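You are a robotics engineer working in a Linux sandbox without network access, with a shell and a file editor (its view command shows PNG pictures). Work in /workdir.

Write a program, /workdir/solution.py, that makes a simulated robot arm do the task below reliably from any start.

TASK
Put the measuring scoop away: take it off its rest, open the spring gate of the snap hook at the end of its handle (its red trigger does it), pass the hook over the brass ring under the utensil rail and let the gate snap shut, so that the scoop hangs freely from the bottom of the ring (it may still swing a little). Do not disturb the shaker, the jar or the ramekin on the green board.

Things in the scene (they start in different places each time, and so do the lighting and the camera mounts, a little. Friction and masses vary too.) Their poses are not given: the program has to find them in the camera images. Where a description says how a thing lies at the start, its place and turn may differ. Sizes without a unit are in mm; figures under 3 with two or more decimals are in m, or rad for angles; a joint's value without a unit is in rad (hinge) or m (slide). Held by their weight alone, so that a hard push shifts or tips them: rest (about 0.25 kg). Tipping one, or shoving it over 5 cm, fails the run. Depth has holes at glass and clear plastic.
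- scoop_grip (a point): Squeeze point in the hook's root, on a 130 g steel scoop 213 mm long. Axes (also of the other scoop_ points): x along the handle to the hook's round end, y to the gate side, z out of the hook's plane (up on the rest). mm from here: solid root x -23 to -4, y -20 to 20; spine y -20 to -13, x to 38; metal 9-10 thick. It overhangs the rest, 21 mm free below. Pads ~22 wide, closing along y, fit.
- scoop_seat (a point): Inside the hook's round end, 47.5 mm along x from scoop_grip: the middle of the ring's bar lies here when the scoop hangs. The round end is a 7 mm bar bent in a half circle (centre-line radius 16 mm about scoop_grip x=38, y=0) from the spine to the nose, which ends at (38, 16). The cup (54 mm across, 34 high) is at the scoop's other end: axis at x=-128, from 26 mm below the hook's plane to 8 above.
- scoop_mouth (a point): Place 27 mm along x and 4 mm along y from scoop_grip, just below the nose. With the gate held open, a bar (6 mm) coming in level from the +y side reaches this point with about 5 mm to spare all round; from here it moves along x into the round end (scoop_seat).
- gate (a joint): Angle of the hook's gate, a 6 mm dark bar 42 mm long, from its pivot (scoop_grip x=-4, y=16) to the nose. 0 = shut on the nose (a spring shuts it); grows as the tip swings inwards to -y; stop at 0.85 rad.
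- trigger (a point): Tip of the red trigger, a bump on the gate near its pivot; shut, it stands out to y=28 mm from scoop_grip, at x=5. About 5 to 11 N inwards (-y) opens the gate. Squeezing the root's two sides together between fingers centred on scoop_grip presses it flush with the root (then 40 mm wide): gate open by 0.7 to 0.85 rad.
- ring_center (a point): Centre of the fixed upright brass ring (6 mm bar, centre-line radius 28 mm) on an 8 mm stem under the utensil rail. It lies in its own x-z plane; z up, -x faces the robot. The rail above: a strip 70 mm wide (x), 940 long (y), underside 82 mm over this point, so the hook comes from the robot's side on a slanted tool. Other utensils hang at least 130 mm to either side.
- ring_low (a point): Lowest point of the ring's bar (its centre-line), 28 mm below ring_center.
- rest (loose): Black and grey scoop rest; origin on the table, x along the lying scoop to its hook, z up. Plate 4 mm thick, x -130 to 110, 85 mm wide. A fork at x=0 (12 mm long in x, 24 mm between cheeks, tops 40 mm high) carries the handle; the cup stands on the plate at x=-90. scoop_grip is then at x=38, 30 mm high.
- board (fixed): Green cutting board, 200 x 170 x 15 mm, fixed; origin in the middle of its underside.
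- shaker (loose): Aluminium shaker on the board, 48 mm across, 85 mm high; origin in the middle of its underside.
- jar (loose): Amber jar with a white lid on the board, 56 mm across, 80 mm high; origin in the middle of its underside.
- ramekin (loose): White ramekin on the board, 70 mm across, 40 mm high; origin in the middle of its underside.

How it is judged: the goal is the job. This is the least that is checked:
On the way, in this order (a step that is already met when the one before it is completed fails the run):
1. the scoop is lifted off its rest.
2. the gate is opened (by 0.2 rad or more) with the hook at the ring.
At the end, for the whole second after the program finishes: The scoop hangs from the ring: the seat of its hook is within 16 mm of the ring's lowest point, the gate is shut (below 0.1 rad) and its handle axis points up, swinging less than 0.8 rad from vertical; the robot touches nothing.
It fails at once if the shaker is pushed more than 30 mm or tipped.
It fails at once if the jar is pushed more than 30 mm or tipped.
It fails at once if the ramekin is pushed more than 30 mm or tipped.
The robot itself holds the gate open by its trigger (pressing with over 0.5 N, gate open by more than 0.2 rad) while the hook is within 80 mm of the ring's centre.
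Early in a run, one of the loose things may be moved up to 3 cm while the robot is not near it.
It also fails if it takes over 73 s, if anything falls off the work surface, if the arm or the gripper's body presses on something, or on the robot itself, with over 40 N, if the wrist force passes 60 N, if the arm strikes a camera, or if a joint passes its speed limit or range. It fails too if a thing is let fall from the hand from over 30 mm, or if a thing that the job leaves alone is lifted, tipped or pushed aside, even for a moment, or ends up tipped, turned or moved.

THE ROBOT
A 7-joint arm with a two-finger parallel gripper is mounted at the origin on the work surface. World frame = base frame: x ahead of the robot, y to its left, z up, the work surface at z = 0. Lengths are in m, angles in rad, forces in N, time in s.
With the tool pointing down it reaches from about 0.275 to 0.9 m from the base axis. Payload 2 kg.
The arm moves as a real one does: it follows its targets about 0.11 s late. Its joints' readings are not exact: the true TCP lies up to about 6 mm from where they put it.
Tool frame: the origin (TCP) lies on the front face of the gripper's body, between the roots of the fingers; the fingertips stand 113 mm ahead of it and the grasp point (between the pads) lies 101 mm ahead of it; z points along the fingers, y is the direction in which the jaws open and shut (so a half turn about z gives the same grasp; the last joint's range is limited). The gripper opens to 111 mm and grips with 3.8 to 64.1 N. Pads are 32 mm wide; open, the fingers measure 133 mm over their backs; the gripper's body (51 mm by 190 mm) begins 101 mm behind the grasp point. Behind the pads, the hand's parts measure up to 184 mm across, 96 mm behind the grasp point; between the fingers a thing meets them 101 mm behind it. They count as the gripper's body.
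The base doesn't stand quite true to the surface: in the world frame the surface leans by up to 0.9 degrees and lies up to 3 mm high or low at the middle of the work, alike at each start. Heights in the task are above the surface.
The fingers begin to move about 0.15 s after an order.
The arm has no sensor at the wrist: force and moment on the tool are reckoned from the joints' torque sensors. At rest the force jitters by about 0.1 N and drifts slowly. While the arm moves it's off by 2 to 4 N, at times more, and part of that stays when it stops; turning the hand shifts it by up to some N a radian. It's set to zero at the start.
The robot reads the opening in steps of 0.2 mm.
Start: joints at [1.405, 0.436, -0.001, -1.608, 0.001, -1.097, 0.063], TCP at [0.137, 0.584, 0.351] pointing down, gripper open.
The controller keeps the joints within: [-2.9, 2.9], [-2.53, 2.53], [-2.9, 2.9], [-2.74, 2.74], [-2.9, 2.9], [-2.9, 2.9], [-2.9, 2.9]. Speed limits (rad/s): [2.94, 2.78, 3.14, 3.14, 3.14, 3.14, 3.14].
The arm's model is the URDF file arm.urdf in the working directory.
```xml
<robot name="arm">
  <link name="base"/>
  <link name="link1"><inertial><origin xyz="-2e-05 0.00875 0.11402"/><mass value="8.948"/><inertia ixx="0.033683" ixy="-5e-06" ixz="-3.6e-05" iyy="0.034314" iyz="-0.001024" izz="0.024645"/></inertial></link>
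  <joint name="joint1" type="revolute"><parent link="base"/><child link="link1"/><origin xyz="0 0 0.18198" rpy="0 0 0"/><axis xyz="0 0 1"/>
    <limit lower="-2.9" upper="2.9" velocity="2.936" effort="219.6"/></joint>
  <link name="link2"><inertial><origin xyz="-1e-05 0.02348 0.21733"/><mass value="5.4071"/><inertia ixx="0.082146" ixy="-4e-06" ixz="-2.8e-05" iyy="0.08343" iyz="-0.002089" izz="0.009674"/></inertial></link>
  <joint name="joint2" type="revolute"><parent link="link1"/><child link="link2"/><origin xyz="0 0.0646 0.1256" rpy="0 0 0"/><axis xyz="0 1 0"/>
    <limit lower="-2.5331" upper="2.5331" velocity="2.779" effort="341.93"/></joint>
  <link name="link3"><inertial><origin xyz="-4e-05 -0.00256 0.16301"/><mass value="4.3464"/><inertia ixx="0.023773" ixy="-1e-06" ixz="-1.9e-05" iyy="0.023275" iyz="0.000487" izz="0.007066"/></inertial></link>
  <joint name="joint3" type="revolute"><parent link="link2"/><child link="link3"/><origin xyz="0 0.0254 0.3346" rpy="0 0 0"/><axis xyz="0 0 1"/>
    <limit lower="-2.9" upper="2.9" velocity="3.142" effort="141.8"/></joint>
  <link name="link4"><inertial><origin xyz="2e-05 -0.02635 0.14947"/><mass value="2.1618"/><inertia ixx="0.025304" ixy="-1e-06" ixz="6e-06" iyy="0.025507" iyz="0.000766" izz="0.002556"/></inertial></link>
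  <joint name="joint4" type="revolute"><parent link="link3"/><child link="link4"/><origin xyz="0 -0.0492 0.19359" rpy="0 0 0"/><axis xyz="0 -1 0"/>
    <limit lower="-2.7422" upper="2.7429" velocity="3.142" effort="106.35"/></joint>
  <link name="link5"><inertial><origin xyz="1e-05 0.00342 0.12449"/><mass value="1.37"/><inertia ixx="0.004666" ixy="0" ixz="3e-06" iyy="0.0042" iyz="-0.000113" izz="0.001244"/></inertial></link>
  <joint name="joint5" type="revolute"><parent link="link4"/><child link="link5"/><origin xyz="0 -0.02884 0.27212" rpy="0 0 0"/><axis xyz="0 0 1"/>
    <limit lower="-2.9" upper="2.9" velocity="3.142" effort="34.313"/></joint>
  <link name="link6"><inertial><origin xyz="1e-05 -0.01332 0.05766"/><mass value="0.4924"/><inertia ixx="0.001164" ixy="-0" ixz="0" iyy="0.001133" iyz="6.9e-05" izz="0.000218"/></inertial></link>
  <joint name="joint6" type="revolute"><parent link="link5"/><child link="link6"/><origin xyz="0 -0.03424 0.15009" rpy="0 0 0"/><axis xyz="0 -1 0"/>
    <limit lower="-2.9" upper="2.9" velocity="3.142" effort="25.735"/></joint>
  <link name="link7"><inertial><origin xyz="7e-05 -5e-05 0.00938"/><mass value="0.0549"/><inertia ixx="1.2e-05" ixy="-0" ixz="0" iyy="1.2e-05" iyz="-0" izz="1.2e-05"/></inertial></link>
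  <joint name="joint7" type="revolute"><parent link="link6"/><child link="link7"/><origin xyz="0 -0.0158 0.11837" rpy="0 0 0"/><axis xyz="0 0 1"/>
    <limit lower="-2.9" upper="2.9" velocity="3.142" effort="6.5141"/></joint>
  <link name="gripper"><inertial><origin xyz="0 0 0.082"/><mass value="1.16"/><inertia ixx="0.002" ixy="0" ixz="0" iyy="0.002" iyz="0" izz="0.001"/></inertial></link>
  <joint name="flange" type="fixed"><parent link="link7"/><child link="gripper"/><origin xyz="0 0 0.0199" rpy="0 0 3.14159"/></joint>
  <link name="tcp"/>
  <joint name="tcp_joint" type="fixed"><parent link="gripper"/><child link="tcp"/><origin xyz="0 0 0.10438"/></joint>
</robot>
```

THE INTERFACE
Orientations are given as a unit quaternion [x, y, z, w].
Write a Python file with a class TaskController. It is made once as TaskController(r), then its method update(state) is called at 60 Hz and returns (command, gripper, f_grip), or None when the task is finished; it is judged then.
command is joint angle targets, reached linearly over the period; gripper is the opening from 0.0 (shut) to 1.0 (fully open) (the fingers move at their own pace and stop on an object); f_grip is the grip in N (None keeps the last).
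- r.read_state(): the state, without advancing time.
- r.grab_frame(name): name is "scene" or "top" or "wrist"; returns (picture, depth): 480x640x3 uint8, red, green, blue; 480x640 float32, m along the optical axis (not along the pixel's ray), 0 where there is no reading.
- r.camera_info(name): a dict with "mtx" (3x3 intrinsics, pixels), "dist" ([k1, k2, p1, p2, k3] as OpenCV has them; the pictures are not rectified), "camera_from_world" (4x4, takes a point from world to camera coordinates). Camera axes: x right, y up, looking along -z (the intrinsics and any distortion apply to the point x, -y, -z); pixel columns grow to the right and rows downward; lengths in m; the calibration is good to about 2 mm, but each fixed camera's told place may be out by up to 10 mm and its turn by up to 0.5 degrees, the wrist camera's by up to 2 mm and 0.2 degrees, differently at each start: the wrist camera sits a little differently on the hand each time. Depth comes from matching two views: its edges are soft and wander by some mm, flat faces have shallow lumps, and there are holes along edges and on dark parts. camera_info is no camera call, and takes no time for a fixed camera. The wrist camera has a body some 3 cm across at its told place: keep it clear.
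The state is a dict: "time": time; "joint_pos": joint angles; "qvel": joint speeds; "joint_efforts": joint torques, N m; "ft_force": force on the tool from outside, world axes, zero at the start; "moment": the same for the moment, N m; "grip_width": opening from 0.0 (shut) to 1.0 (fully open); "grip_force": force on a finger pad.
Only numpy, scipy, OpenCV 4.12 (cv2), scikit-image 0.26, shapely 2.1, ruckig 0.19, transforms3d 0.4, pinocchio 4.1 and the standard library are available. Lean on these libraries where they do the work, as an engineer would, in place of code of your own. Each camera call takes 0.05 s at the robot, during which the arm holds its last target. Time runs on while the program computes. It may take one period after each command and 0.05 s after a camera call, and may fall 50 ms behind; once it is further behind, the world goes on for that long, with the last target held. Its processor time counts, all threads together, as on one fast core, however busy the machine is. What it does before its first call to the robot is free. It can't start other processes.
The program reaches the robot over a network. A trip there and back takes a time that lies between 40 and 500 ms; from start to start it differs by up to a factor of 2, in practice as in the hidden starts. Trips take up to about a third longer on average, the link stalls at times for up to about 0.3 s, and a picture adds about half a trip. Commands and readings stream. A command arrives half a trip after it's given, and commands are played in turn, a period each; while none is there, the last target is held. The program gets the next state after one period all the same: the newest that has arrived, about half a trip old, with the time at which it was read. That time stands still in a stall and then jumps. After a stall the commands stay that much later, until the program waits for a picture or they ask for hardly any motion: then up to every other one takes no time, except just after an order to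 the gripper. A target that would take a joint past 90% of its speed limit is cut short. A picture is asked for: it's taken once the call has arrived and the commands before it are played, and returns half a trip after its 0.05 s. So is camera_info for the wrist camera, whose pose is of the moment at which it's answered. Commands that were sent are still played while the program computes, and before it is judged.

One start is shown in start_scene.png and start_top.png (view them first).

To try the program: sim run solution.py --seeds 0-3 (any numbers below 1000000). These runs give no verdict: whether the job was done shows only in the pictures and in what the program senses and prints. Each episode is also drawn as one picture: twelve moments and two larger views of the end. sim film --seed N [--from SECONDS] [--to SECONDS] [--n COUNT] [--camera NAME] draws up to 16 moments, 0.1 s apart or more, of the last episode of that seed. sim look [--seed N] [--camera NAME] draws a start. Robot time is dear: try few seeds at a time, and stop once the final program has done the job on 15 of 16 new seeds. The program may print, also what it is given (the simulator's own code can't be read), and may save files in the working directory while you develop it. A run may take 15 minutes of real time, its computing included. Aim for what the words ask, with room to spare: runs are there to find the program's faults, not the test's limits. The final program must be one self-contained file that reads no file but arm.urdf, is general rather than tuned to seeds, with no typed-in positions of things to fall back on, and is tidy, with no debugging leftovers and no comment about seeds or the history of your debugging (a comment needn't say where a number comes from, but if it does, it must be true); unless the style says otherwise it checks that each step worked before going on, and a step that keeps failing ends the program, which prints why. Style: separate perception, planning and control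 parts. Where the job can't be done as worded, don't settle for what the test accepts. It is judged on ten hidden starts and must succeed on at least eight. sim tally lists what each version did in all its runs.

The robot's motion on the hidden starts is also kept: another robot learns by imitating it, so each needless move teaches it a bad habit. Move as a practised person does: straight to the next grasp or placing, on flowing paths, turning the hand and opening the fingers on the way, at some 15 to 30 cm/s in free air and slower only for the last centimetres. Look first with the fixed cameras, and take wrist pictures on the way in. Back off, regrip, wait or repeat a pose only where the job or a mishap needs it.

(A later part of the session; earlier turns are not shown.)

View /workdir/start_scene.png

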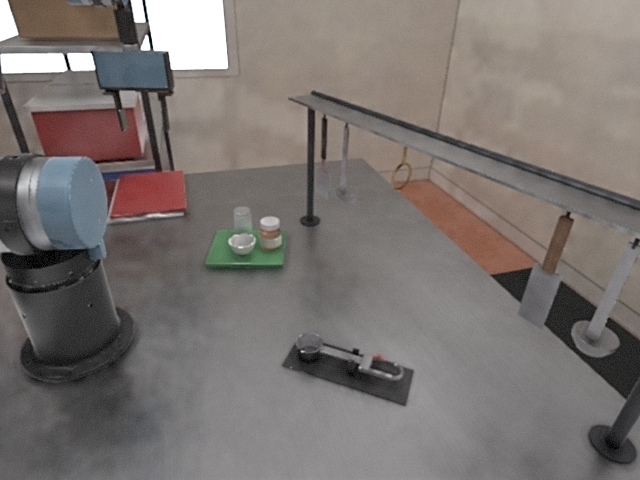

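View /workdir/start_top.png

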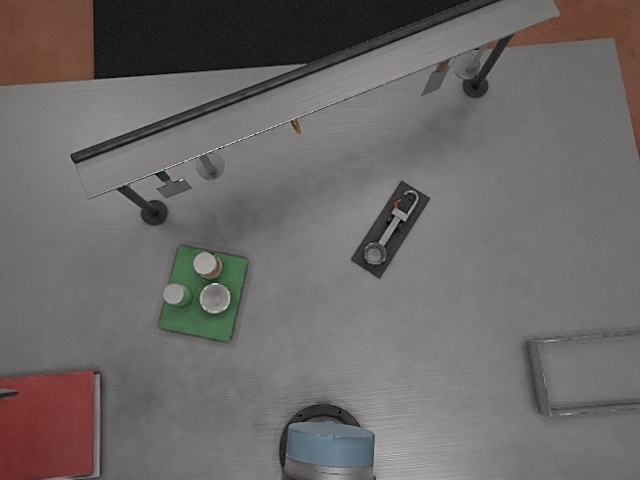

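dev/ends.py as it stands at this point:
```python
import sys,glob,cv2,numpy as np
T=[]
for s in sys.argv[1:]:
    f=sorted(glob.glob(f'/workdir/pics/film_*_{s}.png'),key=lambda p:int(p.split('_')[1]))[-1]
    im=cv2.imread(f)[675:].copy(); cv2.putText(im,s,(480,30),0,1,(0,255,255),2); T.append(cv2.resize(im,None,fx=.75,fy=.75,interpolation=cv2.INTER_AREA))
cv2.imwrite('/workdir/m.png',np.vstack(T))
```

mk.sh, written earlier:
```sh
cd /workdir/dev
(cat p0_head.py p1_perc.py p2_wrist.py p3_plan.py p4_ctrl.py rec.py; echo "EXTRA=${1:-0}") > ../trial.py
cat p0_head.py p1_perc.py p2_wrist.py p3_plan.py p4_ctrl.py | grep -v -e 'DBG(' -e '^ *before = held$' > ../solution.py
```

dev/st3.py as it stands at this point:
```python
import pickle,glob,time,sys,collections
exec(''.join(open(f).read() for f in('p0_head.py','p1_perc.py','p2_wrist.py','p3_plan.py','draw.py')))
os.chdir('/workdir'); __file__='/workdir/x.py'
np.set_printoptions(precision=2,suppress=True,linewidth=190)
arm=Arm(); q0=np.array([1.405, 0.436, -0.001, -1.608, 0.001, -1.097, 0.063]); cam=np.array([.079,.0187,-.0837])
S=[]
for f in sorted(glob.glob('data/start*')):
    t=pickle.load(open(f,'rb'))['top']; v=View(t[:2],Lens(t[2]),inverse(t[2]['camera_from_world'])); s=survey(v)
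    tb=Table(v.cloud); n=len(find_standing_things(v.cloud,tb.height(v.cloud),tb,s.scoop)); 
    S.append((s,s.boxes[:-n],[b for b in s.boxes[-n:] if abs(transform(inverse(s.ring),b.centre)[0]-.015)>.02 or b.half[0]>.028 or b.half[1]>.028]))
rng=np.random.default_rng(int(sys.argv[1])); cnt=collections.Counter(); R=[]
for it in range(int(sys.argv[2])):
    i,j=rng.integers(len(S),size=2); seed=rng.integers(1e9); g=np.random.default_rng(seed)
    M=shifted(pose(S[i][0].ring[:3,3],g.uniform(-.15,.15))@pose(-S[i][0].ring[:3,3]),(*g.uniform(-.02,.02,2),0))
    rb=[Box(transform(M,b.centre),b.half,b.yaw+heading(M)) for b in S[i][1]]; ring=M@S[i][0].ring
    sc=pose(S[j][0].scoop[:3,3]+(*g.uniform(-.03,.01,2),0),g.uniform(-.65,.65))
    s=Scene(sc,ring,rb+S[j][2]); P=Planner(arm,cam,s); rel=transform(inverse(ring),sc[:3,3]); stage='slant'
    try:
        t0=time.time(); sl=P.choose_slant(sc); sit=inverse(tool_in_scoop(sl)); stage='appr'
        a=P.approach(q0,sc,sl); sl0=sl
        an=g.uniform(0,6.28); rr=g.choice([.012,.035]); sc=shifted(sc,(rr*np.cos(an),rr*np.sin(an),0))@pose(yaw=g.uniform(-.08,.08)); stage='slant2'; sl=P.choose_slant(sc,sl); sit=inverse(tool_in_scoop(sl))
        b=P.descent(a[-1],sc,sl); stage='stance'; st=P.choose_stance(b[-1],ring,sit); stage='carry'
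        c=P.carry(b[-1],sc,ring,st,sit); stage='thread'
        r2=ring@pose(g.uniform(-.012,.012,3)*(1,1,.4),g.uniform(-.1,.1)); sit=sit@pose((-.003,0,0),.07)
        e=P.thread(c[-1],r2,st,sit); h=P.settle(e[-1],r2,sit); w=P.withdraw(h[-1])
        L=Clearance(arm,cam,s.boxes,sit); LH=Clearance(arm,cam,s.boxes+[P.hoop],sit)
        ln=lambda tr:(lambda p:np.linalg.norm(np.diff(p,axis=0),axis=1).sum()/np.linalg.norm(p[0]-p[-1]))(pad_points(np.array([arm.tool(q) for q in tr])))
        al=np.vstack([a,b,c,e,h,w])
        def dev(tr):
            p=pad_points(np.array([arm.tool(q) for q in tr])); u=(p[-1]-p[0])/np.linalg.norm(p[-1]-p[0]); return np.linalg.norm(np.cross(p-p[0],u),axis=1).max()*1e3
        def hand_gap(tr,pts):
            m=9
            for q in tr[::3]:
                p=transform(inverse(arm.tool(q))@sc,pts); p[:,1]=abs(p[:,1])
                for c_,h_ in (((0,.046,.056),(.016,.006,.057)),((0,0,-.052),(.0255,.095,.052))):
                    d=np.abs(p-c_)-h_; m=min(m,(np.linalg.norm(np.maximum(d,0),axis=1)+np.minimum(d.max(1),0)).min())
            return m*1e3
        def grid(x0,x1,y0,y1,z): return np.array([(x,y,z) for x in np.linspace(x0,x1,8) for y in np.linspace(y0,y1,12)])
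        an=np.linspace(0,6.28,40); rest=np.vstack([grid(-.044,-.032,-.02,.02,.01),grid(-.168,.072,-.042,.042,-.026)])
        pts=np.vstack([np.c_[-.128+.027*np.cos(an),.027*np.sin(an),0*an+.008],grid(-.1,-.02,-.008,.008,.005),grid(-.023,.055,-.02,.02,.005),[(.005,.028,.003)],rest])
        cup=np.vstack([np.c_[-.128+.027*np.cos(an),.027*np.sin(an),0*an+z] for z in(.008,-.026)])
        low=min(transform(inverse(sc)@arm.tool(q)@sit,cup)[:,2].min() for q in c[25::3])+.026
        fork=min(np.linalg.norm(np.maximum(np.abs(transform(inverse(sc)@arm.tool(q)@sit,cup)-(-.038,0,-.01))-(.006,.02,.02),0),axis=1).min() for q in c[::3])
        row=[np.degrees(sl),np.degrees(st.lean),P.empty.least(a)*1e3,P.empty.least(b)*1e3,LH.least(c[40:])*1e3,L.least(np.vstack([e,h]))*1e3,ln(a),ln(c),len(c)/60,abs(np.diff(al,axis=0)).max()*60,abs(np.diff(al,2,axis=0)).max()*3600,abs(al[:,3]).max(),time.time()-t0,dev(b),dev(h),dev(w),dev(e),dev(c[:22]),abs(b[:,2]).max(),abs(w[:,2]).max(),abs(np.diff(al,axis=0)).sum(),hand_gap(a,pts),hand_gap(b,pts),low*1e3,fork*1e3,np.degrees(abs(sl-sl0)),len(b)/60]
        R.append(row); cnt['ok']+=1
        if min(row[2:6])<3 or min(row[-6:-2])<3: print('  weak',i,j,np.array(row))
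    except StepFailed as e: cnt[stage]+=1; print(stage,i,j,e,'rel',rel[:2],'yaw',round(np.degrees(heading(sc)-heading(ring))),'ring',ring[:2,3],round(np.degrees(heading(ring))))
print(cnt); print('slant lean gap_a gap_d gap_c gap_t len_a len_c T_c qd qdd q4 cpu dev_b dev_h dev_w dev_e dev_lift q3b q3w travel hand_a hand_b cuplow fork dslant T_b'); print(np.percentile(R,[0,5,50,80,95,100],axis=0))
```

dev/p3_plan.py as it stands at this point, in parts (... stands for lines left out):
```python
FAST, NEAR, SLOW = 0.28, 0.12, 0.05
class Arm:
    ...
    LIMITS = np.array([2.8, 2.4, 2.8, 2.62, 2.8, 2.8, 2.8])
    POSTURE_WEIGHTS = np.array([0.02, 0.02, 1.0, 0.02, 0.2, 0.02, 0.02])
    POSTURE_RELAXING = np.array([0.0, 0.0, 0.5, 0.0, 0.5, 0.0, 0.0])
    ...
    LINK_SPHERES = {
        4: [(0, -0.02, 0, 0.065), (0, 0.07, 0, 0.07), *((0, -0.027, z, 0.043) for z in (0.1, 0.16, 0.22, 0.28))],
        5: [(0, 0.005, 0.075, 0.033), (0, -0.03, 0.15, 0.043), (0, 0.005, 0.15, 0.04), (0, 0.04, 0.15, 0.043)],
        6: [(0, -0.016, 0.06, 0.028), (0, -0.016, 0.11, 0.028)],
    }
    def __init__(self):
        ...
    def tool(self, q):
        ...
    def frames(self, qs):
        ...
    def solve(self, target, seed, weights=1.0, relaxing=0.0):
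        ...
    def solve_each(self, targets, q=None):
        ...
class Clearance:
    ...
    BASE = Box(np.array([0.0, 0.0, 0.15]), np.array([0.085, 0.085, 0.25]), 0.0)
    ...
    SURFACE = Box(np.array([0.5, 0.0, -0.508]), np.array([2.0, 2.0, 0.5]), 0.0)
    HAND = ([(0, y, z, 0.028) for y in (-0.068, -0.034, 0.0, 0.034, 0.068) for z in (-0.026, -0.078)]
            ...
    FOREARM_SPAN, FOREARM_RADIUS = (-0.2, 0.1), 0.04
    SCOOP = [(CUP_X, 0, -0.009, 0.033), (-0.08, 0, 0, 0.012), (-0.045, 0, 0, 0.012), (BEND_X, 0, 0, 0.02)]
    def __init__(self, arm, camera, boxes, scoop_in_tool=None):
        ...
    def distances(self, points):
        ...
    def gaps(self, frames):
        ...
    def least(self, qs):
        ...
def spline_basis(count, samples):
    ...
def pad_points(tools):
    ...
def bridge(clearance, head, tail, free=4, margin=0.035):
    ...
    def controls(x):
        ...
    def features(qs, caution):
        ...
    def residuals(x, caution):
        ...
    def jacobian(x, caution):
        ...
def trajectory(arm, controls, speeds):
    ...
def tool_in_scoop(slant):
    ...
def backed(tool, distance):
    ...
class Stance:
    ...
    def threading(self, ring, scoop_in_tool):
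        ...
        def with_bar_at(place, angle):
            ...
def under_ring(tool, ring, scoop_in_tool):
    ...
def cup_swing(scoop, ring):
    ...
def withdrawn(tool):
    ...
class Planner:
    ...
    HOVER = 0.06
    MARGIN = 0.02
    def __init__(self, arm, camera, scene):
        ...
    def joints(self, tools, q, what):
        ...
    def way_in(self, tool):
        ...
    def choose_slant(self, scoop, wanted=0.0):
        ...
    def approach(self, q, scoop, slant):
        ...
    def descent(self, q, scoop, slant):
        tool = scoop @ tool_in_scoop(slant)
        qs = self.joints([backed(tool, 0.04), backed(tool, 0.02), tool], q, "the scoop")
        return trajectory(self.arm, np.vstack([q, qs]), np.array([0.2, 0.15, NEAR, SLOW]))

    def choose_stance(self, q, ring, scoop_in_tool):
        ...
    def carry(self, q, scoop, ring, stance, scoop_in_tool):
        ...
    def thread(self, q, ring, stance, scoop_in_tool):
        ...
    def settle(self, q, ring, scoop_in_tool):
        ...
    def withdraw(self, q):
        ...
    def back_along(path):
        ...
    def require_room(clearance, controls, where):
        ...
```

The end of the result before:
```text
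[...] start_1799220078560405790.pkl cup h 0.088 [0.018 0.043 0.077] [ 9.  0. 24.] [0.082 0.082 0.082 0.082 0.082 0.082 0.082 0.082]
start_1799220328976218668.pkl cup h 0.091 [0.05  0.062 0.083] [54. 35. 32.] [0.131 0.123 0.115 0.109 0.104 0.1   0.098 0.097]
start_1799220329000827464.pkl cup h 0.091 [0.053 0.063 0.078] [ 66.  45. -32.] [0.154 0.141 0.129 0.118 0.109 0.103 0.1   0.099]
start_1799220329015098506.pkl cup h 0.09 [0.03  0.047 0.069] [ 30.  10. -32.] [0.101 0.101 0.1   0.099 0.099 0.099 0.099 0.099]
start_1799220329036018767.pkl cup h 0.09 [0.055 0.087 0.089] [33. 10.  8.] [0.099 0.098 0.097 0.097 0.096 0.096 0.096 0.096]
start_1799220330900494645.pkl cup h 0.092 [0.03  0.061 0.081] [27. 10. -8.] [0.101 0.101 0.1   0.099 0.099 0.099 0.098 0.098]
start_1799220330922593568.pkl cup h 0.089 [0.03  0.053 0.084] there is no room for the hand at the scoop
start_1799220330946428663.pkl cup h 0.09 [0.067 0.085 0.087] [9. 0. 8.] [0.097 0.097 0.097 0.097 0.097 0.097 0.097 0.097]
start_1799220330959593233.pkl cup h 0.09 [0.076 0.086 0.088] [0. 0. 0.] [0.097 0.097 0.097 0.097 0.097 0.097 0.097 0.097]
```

```bash
cd /workdir/dev; export OMP_NUM_THREADS=1; python3 - <<'E'
s=open('p3_plan.py').read()
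s=s.replace('''        qs = self.joints([backed(tool, 0.04), backed(tool, 0.02), tool], q, "the scoop")
        return trajectory(self.arm, np.vstack([q, qs]), np.array([0.2, 0.15, NEAR, SLOW]))
''','''        here, lined_up = pin.SE3(self.arm.tool(q)), pin.SE3(backed(tool, 0.035))
        lining_up = [pin.SE3.Interpolate(here, lined_up, share).homogeneous for share in (0.33, 0.67, 1.0)]
        qs = self.joints([*lining_up, backed(tool, 0.018), tool], q, "the scoop")
        return trajectory(self.arm, np.vstack([q, qs]), np.array([0.2, 0.2, 0.15, 0.15, NEAR, SLOW]))
''')
open('p3_plan.py','w').write(s)
E
python3 st3.py 6 400 | grep -v -e ridge -e "^slant [0-9]"; python3 st3.py 7 400 | grep -v -e ridge -e "^slant [0-9]"
```

```text
slant2 13 3 the scoop is out of the arm's reach rel [-0.06 -0.29] yaw 21 ring [0.57 0.08] -7
  weak 7 1 [66.   40.    7.68  7.68 25.34 36.05  1.01  1.16  3.1   1.59  3.77  2.63  0.23 14.54  0.38  0.25 16.45  0.92  0.04  0.13 17.82  6.92  1.29 21.81 28.28  0.    1.1 ]
  weak 8 13 [36.   15.   43.7   0.01 24.82 20.27  1.01  1.28  2.62  1.4  11.13  2.62  0.3   5.63  0.06  0.15 17.15  0.79  0.04  0.18 17.92 36.76 11.9  25.44 59.69  3.    1.12]
slant2 5 15 there is no room for the hand at the scoop rel [-0.01  0.39] yaw 9 ring [ 0.63 -0.04] 9
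  weak 15 13 [66.   40.   51.54 22.61 20.59 31.21  1.    1.13  2.05  1.55 14.61  2.63  0.27 13.35  0.6   0.49 13.69  0.2   0.13  0.24 15.86 12.24  1.84 25.07 55.06  0.    1.15]
slant2 15 7 there is no room for the hand at the scoop rel [-0.06 -0.2 ] yaw 71 ring [ 0.67 -0.11] -32
  weak 7 1 [66.   40.   33.31 22.84 25.34 19.47  1.    1.12  2.87  1.6   7.17  2.63  0.21 17.53  0.39  0.26 15.45  0.71  0.04  0.14 17.57  6.91 -0.84 24.13 36.08  0.    1.12]
  weak 2 13 [24.    5.   31.17  2.83 27.41 36.81  1.01  1.24  3.07  1.57  6.41  2.55  0.26  6.76  0.01  0.59 16.49  0.76  0.2   0.11 17.32 52.12 11.93 23.99 59.73  6.    1.18]
slant2 12 14 there is no room for the hand at the scoop rel [-0.02 -0.27] yaw 11 ring [ 0.6  -0.02] -12
slant2 7 9 the scoop is out of the arm's reach rel [0.04 0.05] yaw -30 ring [0.53 0.1 ] 14
stance 13 2 there is no room for the hand and the scoop at the ring rel [-0.01 -0.25] yaw 10 ring [0.58 0.08] -18
Counter({'ok': 372, 'slant': 22, 'slant2': 5, 'stance': 1})
slant lean gap_a gap_d gap_c gap_t len_a len_c T_c qd qdd q4 cpu dev_b dev_h dev_w dev_e dev_lift q3b q3w travel hand_a hand_b cuplow fork dslant T_b
[[ 0.    0.    7.68  0.01  7.79  5.34  1.    1.03  1.97  1.34  3.44  2.34  0.1   0.87  0.01  0.08 11.42  0.03  0.    0.05  8.67  6.91 -0.84 17.9  21.61  0.    1.  ]
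 [ 0.    0.   27.03 20.98 17.25 15.64  1.    1.07  2.4   1.5   4.15  2.42  0.11  3.4   0.01  0.2  15.47  0.2   0.    0.06  9.41 23.62  7.28 22.53 35.53  0.    1.08]
 [ 0.    0.   42.78 23.95 25.6  60.5   1.01  1.13  2.72  1.57  5.95  2.59  0.14  7.42  0.01  1.88 17.    0.47  0.02  0.12 12.09 51.12 11.98 24.32 53.25  0.    1.12]
 [26.4   5.   80.8  24.38 26.77 65.62  1.01  1.16  2.88  1.58  7.4   2.62  0.19 12.97  0.03  2.25 17.77  0.7   0.08  0.2  15.   55.   12.   24.88 59.59  0.    1.17]
 [60.   40.   96.03 24.89 28.33 68.48  1.02  1.21  3.07  1.59 14.39  2.63  0.25 15.82  0.4   2.45 18.42  1.06  0.23  0.28 18.31 56.4  12.   25.49 59.71  6.    1.17]
 [66.   50.   96.89 25.13 30.12 70.32  1.03  1.35  3.3   1.6  24.06  2.66  0.3  18.66  1.05  2.87 20.64  1.74  0.8   0.34 20.86 58.03 12.   27.02 59.75 33.    1.45]]
slant2 12 12 there is no room for the hand at the scoop rel [-0.05 -0.28] yaw 44 ring [ 0.61 -0.05] -16
  weak 7 1 [66.   40.   37.29 22.84 25.34 38.12  1.    1.15  3.08  1.6   4.8   2.63  0.24 14.82  0.38  0.26 15.84  0.43  0.04  0.13 18.48  9.23 -0.34 25.51 47.3   0.    1.13]
  weak 9 15 [66.   40.   14.46 -1.54 24.64 20.41  1.01  1.07  2.85  1.58 10.75  2.62  0.3  11.83  0.26  0.28 15.49  1.6   0.01  0.21 16.15 23.89  6.6  20.29 56.02 15.    1.13]
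  weak 10 8 [63.   40.    6.61  0.5  16.6  10.1   1.01  1.21  2.5   1.32 22.24  2.62  0.28 17.84  0.34  0.18 15.98  0.95  0.12  0.13 19.33 16.34  6.77 27.5  56.92  0.    1.  ]
  weak 8 13 [45.   30.   33.87 -0.35 19.06  8.95  1.    1.49  2.48  1.25  9.08  2.63  0.29  5.15  0.22  0.33 16.37  1.08  0.07  0.09 15.77 40.16 11.93 23.57 59.72  9.    1.23]
slant2 5 10 there is no room for the hand at the scoop rel [0.01 0.36] yaw -30 ring [ 0.61 -0.04] 8
  weak 13 2 [36.   10.   35.62 24.32  1.4   1.4   1.01  1.1   2.72  1.58  8.61  2.63  0.2  16.52  0.08  0.8  16.86  0.41  0.07  0.38 17.08 35.32 11.97 24.66 45.33  0.    1.08]
  weak 15 13 [66.   40.   34.17 22.61 21.95 30.68  1.    1.06  1.98  1.54 20.82  2.63  0.27 15.54  0.47  0.44 15.33  0.67  0.11  0.2  15.7   6.93  0.62 22.24 45.31  0.    1.1 ]
slant2 3 13 there is no room for the hand at the scoop rel [ 0.03 -0.4 ] yaw 25 ring [0.68 0.05] -20
  weak 15 12 [66.   40.    7.62  3.35 20.66 20.46  1.02  1.23  2.72  1.53 22.35  2.63  0.31 19.23  0.53  0.52 15.26  1.61  0.03  0.18 21.49  1.94  1.42 16.49 51.42  0.    1.07]
  weak 9 15 [51.   25.   15.65 -1.84 14.13 23.62  1.    1.18  2.72  1.3   6.14  2.61  0.24  7.27  0.3   0.57 14.67  1.36  0.11  0.26 15.52 22.64 10.48 21.16 59.74  0.    1.08]
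slant2 11 13 there is no room for the hand at the scoop rel [-0.   -0.28] yaw 39 ring [ 0.71 -0.07] -30
carry 2 8 there is no clear path to the ring rel [-0.03 -0.41] yaw -13 ring [0.7  0.06] -17
Counter({'ok': 373, 'slant': 22, 'slant2': 4, 'carry': 1})
slant lean gap_a gap_d gap_c gap_t len_a len_c T_c qd qdd q4 cpu dev_b dev_h dev_w dev_e dev_lift q3b q3w travel hand_a hand_b cuplow fork dslant T_b
[[ 0.    0.    6.61 -1.84  1.4   1.4   1.    1.03  1.98  1.25  3.68  2.35  0.09  1.07  0.01  0.08 13.9   0.08  0.    0.03  8.68  1.94 -0.34 16.49 22.7   0.    1.  ]
 [ 0.    0.   25.2  20.61 17.47 16.6   1.    1.07  2.48  1.51  4.31  2.41  0.11  3.57  0.01  0.23 15.25  0.2   0.    0.06  9.7  23.18  7.27 22.23 37.14  0.    1.08]
 [ 3.    0.   38.16 23.67 25.6  61.23  1.01  1.13  2.72  1.57  5.85  2.59  0.14  6.13  0.01  1.81 17.11  0.47  0.02  0.12 12.37 51.24 11.97 24.31 52.73  0.    1.1 ]
 [27.    5.   74.78 24.32 27.25 66.09  1.01  1.16  2.88  1.58  7.6   2.62  0.18 12.96  0.03  2.22 17.8   0.7   0.09  0.19 15.12 55.   12.   24.97 58.72  1.8   1.17]
 [60.   40.   95.95 24.89 28.8  68.49  1.02  1.21  3.07  1.59 12.21  2.63  0.25 15.53  0.45  2.44 18.33  1.09  0.26  0.28 19.12 56.4  12.   25.63 59.71  9.    1.18]
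 [66.   55.   96.89 25.13 30.12 69.9   1.02  1.49  3.3   1.6  34.61  2.66  0.32 19.23  1.17  3.42 20.16  1.61  0.97  0.38 22.16 58.04 12.   27.5  59.75 21.    1.33]]
```

```bash
cd /workdir/dev; sh mk.sh 0; awk 'length>120' ../solution.py; python3 -m pyflakes ../solution.py 2>&1 | head; cd ..; sim run solution.py --seeds 3001,3002 | grep -v drawn; python3 dev/ends.py 3001 3002; sim tally | tail -3
```

View /workdir/m.png

```text
seed 3001: ran (14.87 s, 0.76 s of it while the program computed)
  peaks (forces smoothed over 0.04 s; joint_speed as a share of its limit): {'wrist_N': 3.71, 'joint_speed': 0.5}
  printed:
    The scoop hangs from the ring.
seed 3002: ran (17.0 s, 0.68 s of it while the program computed)
  peaks (forces smoothed over 0.04 s; joint_speed as a share of its limit): {'wrist_N': 5.86, 'joint_speed': 0.48}
  printed:
    The scoop hangs from the ring.
2 run
version 13, solution.py: 4 runs, on seeds 3000-3003; peak wrist force 63 N, highest fall 0 mm, largest shift of a thing to be left alone 14 mm
version 14, trial.py: 1 runs, on seeds 3001; peak wrist force 61 N, highest fall 0 mm, largest shift of a thing to be left alone 20 mm
version 15, solution.py as it stands: 2 runs, on seeds 3001-3002; peak wrist force 6 N, highest fall 0 mm, largest shift of a thing to be left alone 0 mm
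```

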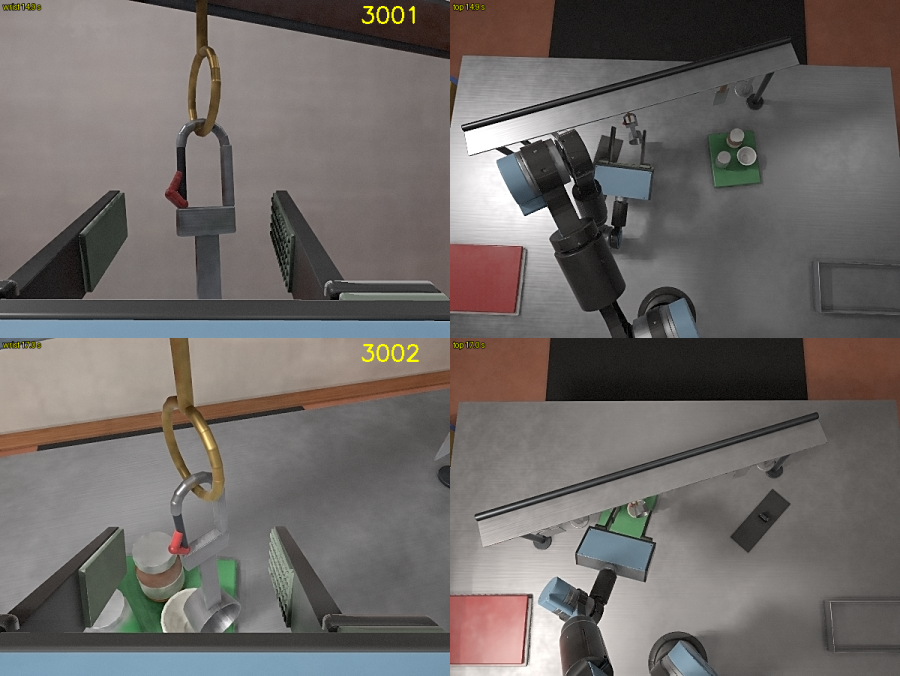

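```bash
cd /workdir; sim run solution.py --seeds 4000-4003 | grep -v drawn; python3 dev/ends.py 4000 4001 4002 4003; sim tally | tail -1
```

View /workdir/m.png

```text
seed 4000: ran (15.94 s, 0.68 s of it while the program computed)
  peaks (forces smoothed over 0.04 s; joint_speed as a share of its limit): {'wrist_N': 3.25, 'joint_speed': 0.5}
  printed:
    The scoop hangs from the ring.
seed 4001: ran (15.56 s, 0.72 s of it while the program computed)
  peaks (forces smoothed over 0.04 s; joint_speed as a share of its limit): {'wrist_N': 3.03, 'joint_speed': 0.5}
  printed:
    The scoop hangs from the ring.
seed 4002: ran (15.75 s, 0.73 s of it while the program computed)
  peaks (forces smoothed over 0.04 s; joint_speed as a share of its limit): {'wrist_N': 5.85, 'joint_speed': 0.5}
  printed:
    The scoop hangs from the ring.
seed 4003: ran (16.77 s, 0.7 s of it while the program computed)
  peaks (forces smoothed over 0.04 s; joint_speed as a share of its limit): {'wrist_N': 5.07, 'joint_speed': 0.49}
  printed:
    The scoop hangs from the ring.
4 run
version 15, solution.py as it stands: 6 runs, on seeds 3001-3002,4000-4003; peak wrist force 6 N, highest fall 0 mm, largest shift of a thing to be left alone 1 mm
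```

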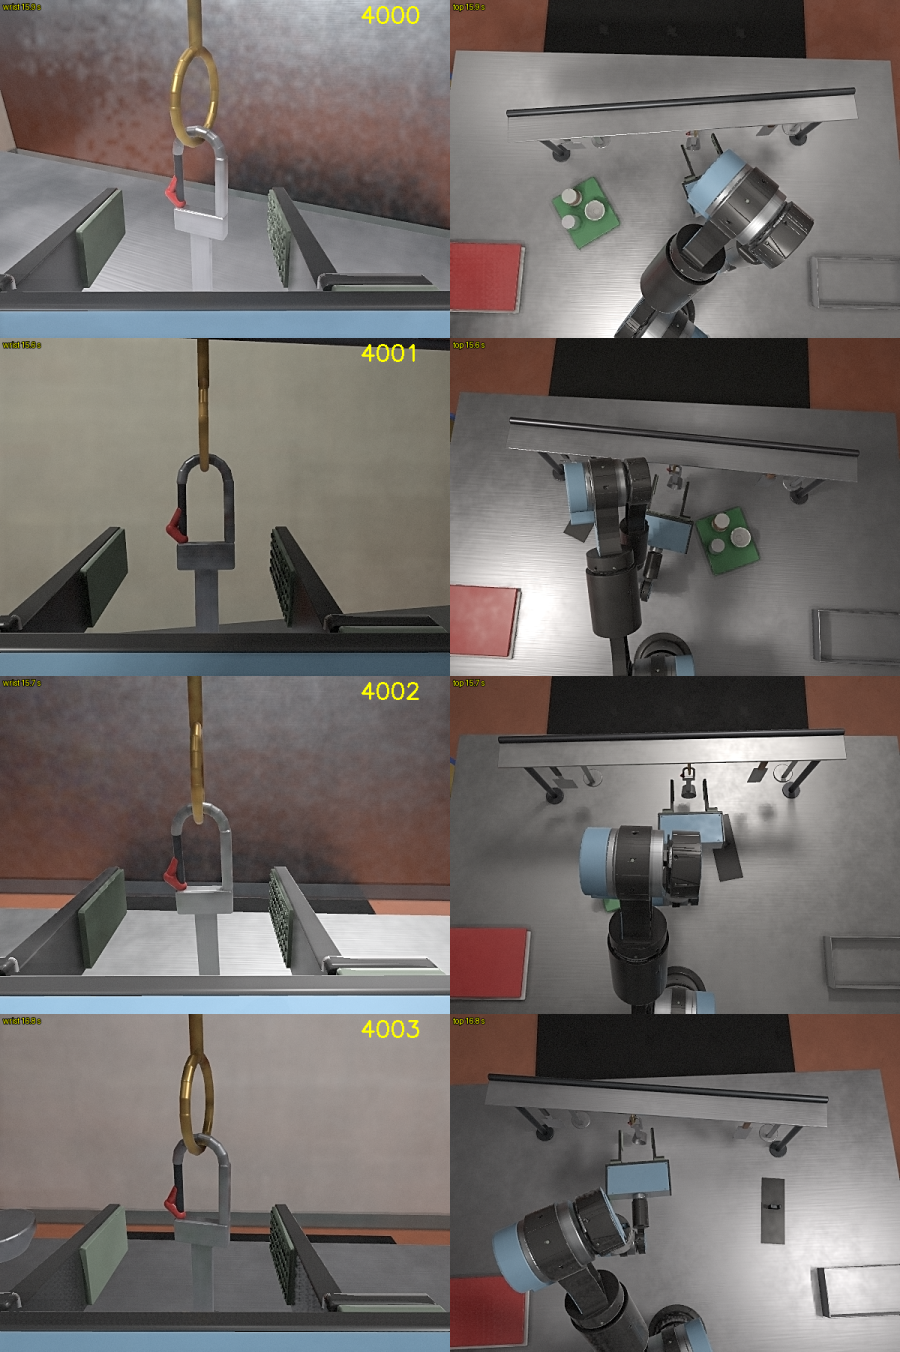

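```bash
cd /workdir; sim run solution.py --seeds 4004-4007 | grep -v drawn; python3 dev/ends.py 4004 4005 4006 4007; sim tally | tail -1
```

View /workdir/m.png

```text
seed 4004: ran (15.72 s, 0.78 s of it while the program computed)
  peaks (forces smoothed over 0.04 s; joint_speed as a share of its limit): {'wrist_N': 5.64, 'joint_speed': 0.5}
  printed:
    The scoop hangs from the ring.
seed 4005: ran (14.54 s, 0.71 s of it while the program computed)
  peaks (forces smoothed over 0.04 s; joint_speed as a share of its limit): {'wrist_N': 5.84, 'joint_speed': 0.49}
  printed:
    The scoop hangs from the ring.
seed 4006: ran (15.79 s, 0.78 s of it while the program computed)
  peaks (forces smoothed over 0.04 s; joint_speed as a share of its limit): {'wrist_N': 5.91, 'joint_speed': 0.49}
  printed:
    The scoop hangs from the ring.
seed 4007: ran (16.12 s, 0.86 s of it while the program computed)
  peaks (forces smoothed over 0.04 s; joint_speed as a share of its limit): {'wrist_N': 5.86, 'joint_speed': 0.48}
  printed:
    The scoop hangs from the ring.
4 run
version 15, solution.py as it stands: 10 runs, on seeds 3001-3002,4000-4007; peak wrist force 6 N, highest fall 0 mm, largest shift of a thing to be left alone 1 mm
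```

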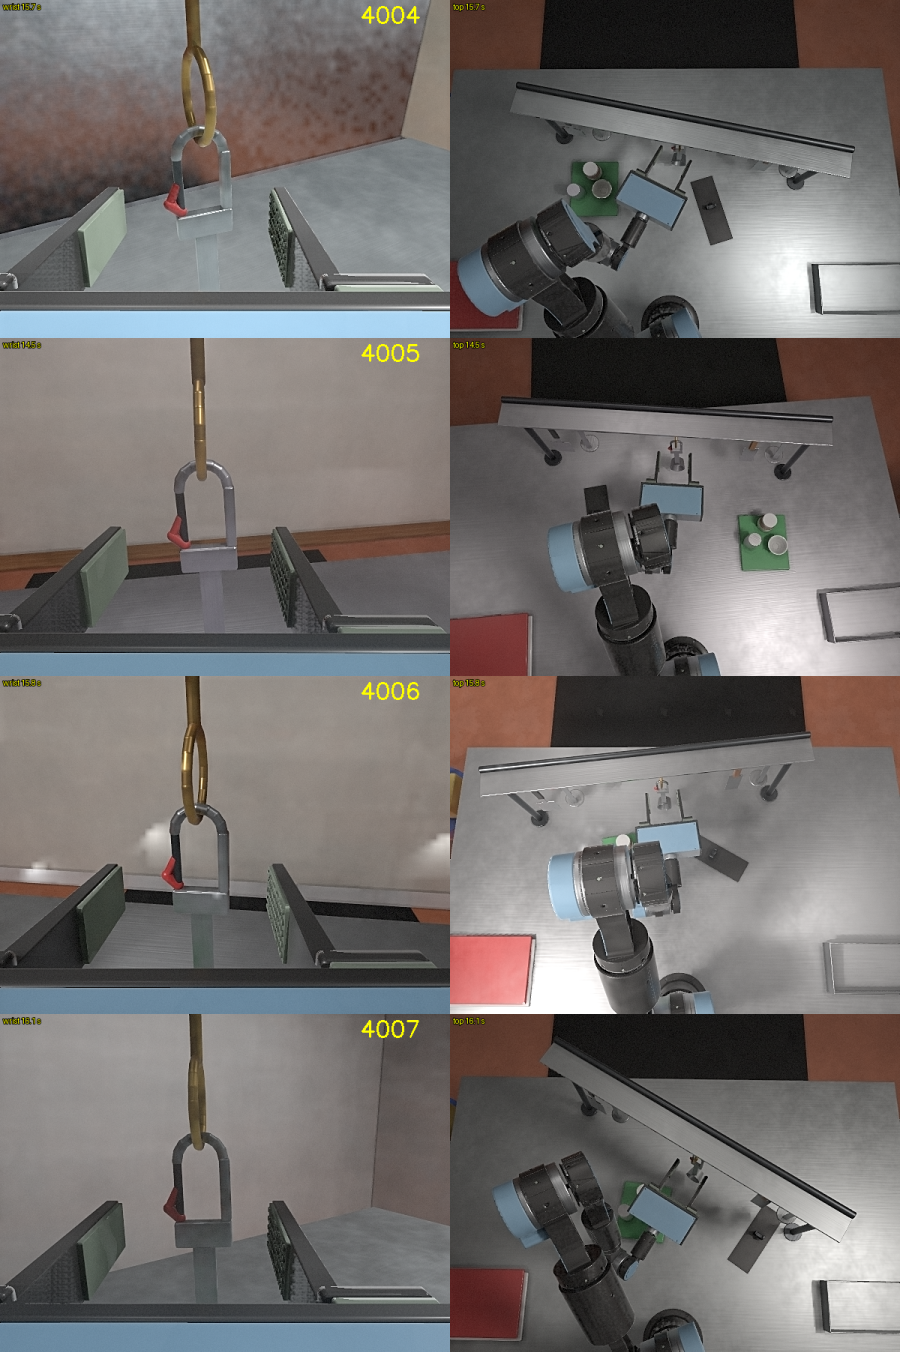

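```bash
cd /workdir; sim run solution.py --seeds 4008-4011 | grep -v drawn; python3 dev/ends.py 4008 4009 4010 4011; sim tally | tail -1
```

View /workdir/m.png

```text
seed 4008: ran (15.94 s, 0.72 s of it while the program computed)
  peaks (forces smoothed over 0.04 s; joint_speed as a share of its limit): {'wrist_N': 3.62, 'joint_speed': 0.5}
  printed:
    The scoop hangs from the ring.
seed 4009: ran (16.95 s, 0.69 s of it while the program computed)
  peaks (forces smoothed over 0.04 s; joint_speed as a share of its limit): {'wrist_N': 5.62, 'joint_speed': 0.49}
  printed:
    The scoop hangs from the ring.
seed 4010: ran (14.32 s, 0.72 s of it while the program computed)
  peaks (forces smoothed over 0.04 s; joint_speed as a share of its limit): {'wrist_N': 5.97, 'joint_speed': 0.49}
  printed:
    The scoop hangs from the ring.
seed 4011: ran (16.32 s, 0.74 s of it while the program computed)
  peaks (forces smoothed over 0.04 s; joint_speed as a share of its limit): {'wrist_N': 5.89, 'joint_speed': 0.49}
  printed:
    The scoop hangs from the ring.
4 run
version 15, solution.py as it stands: 14 runs, on seeds 3001-3002,4000-4011; peak wrist force 6 N, highest fall 0 mm, largest shift of a thing to be left alone 1 mm
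```

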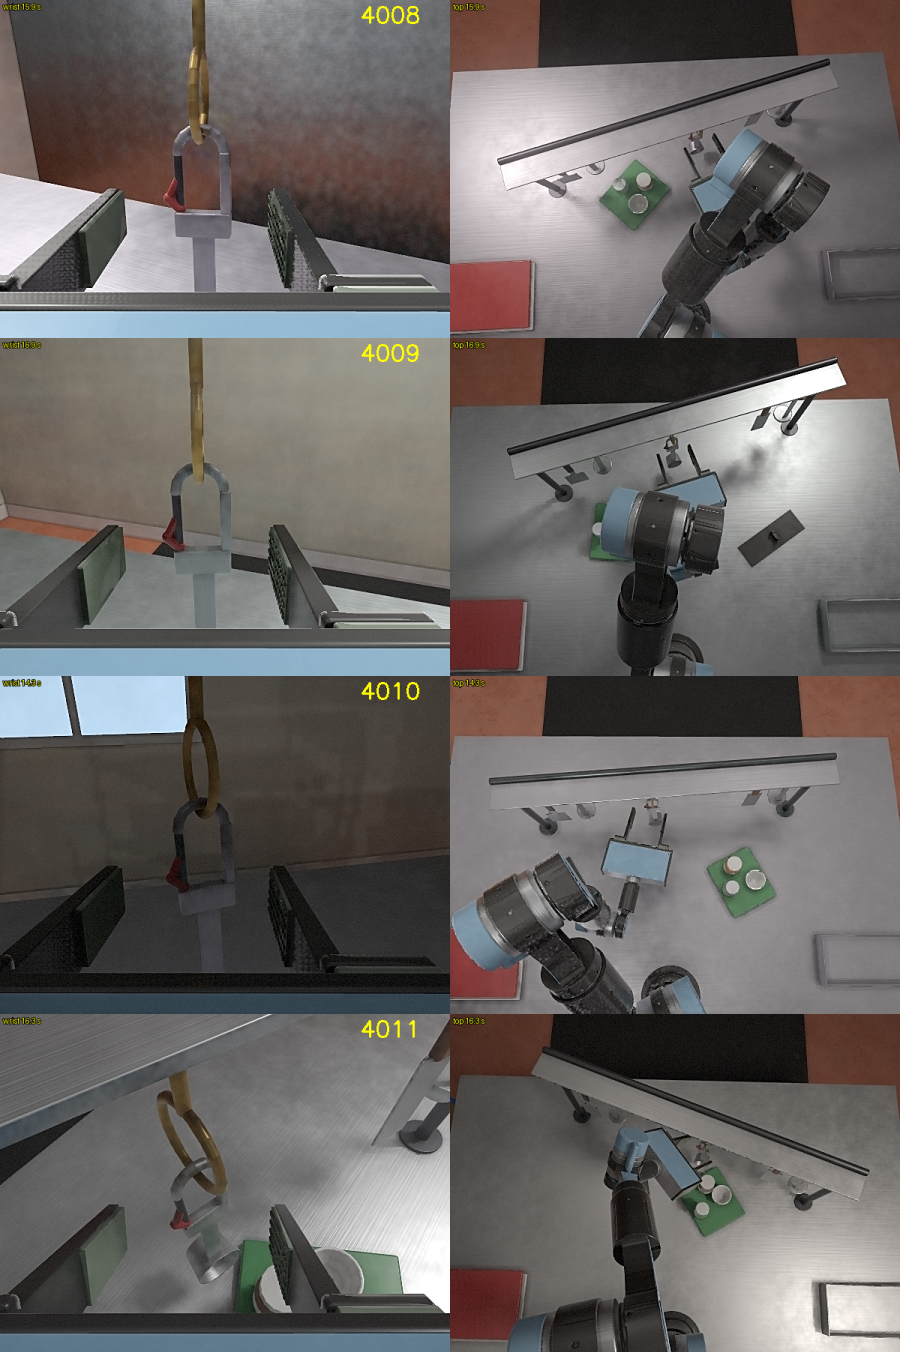

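```bash
cd /workdir; sim run solution.py --seeds 4012-4015 | grep -v drawn; python3 dev/ends.py 4012 4013 4014 4015; sim tally | tail -8; grep -n -i -e "dbg" -e "seed [0-9]" -e "pickle" -e "print(" solution.py; wc -l solution.py
```

View /workdir/m.png

```text
seed 4012: ran (17.29 s, 0.69 s of it while the program computed)
  peaks (forces smoothed over 0.04 s; joint_speed as a share of its limit): {'wrist_N': 4.4, 'joint_speed': 0.48}
  printed:
    The scoop hangs from the ring.
seed 4013: ran (17.02 s, 0.72 s of it while the program computed)
  peaks (forces smoothed over 0.04 s; joint_speed as a share of its limit): {'wrist_N': 5.92, 'joint_speed': 0.49}
  printed:
    The scoop hangs from the ring.
seed 4014: ran (15.46 s, 0.74 s of it while the program computed)
  peaks (forces smoothed over 0.04 s; joint_speed as a share of its limit): {'wrist_N': 6.08, 'joint_speed': 0.5}
  printed:
    The scoop hangs from the ring.
seed 4015: ran (17.04 s, 0.71 s of it while the program computed)
  peaks (forces smoothed over 0.04 s; joint_speed as a share of its limit): {'wrist_N': 6.45, 'joint_speed': 0.5}
  printed:
    The scoop hangs from the ring.
4 run
version 8, trial.py: 1 runs, on seeds 210; peak wrist force 4 N, highest fall 0 mm, largest shift of a thing to be left alone 2 mm
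version 9, solution.py: 16 runs, on seeds 1000-1015; peak wrist force 7 N, highest fall 1 mm, largest shift of a thing to be left alone 2 mm
version 10, solution.py: 10 runs, on seeds 220,250,2000-2007; peak wrist force 43 N, highest fall 0 mm, largest shift of a thing to be left alone 3 mm
version 11, trial.py: 1 runs, on seeds 2006; peak wrist force 43 N, highest fall 0 mm, largest shift of a thing to be left alone 3 mm
version 12, trial.py: 2 runs, on seeds 102,2006; peak wrist force 6 N, highest fall 2 mm, largest shift of a thing to be left alone 0 mm
version 13, solution.py: 4 runs, on seeds 3000-3003; peak wrist force 63 N, highest fall 0 mm, largest shift of a thing to be left alone 14 mm
version 14, trial.py: 1 runs, on seeds 3001; peak wrist force 61 N, highest fall 0 mm, largest shift of a thing to be left alone 20 mm
version 15, solution.py as it stands: 18 runs, on seeds 3001-3002,4000-4015; peak wrist force 6 N, highest fall 0 mm, largest shift of a thing to be left alone 1 mm
926:            print(f"Stopped: {failure}.")
939:        print("The scoop hangs from the ring.")
1042 solution.py
```

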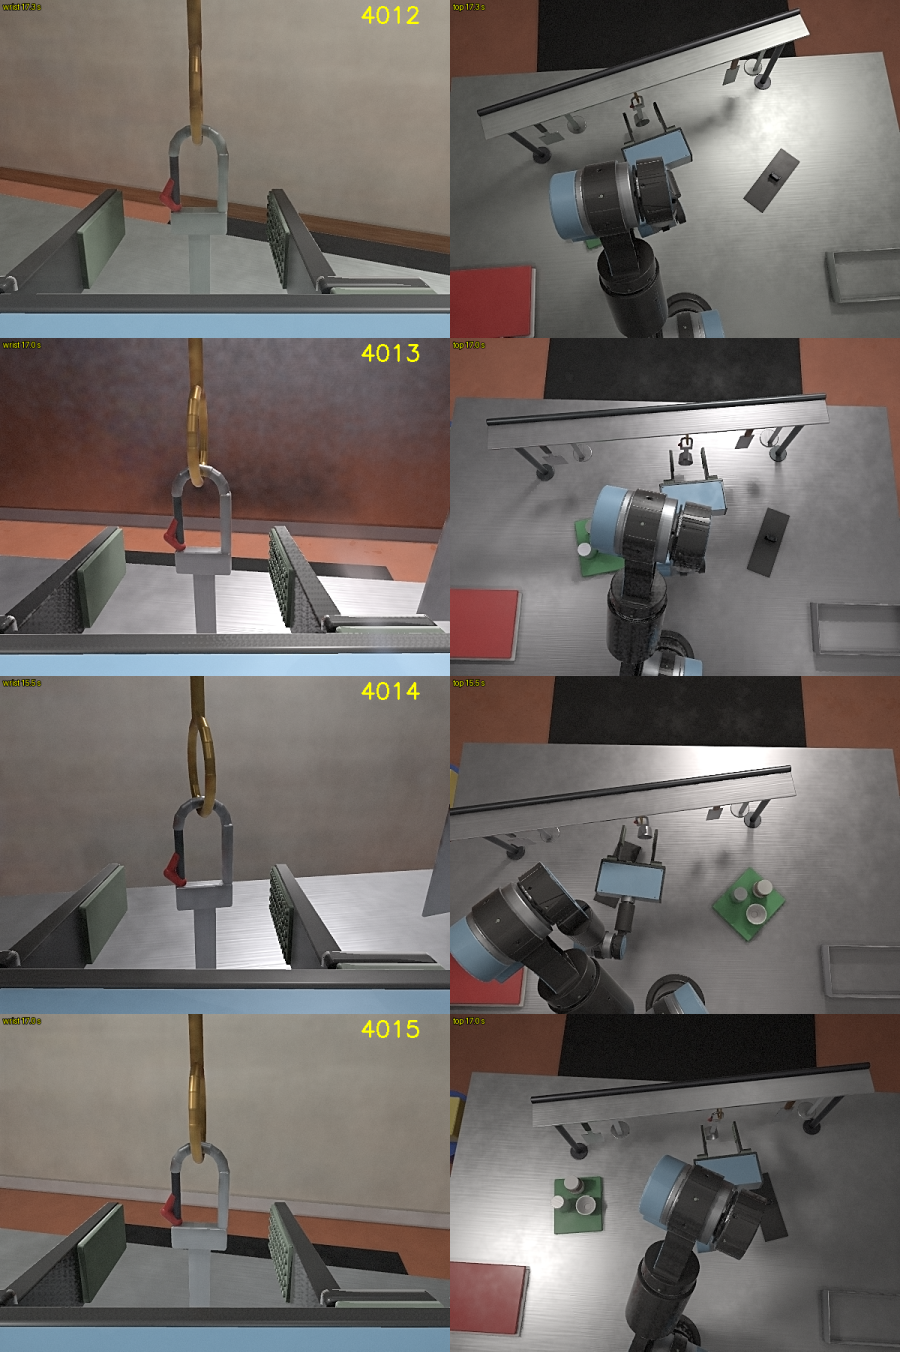

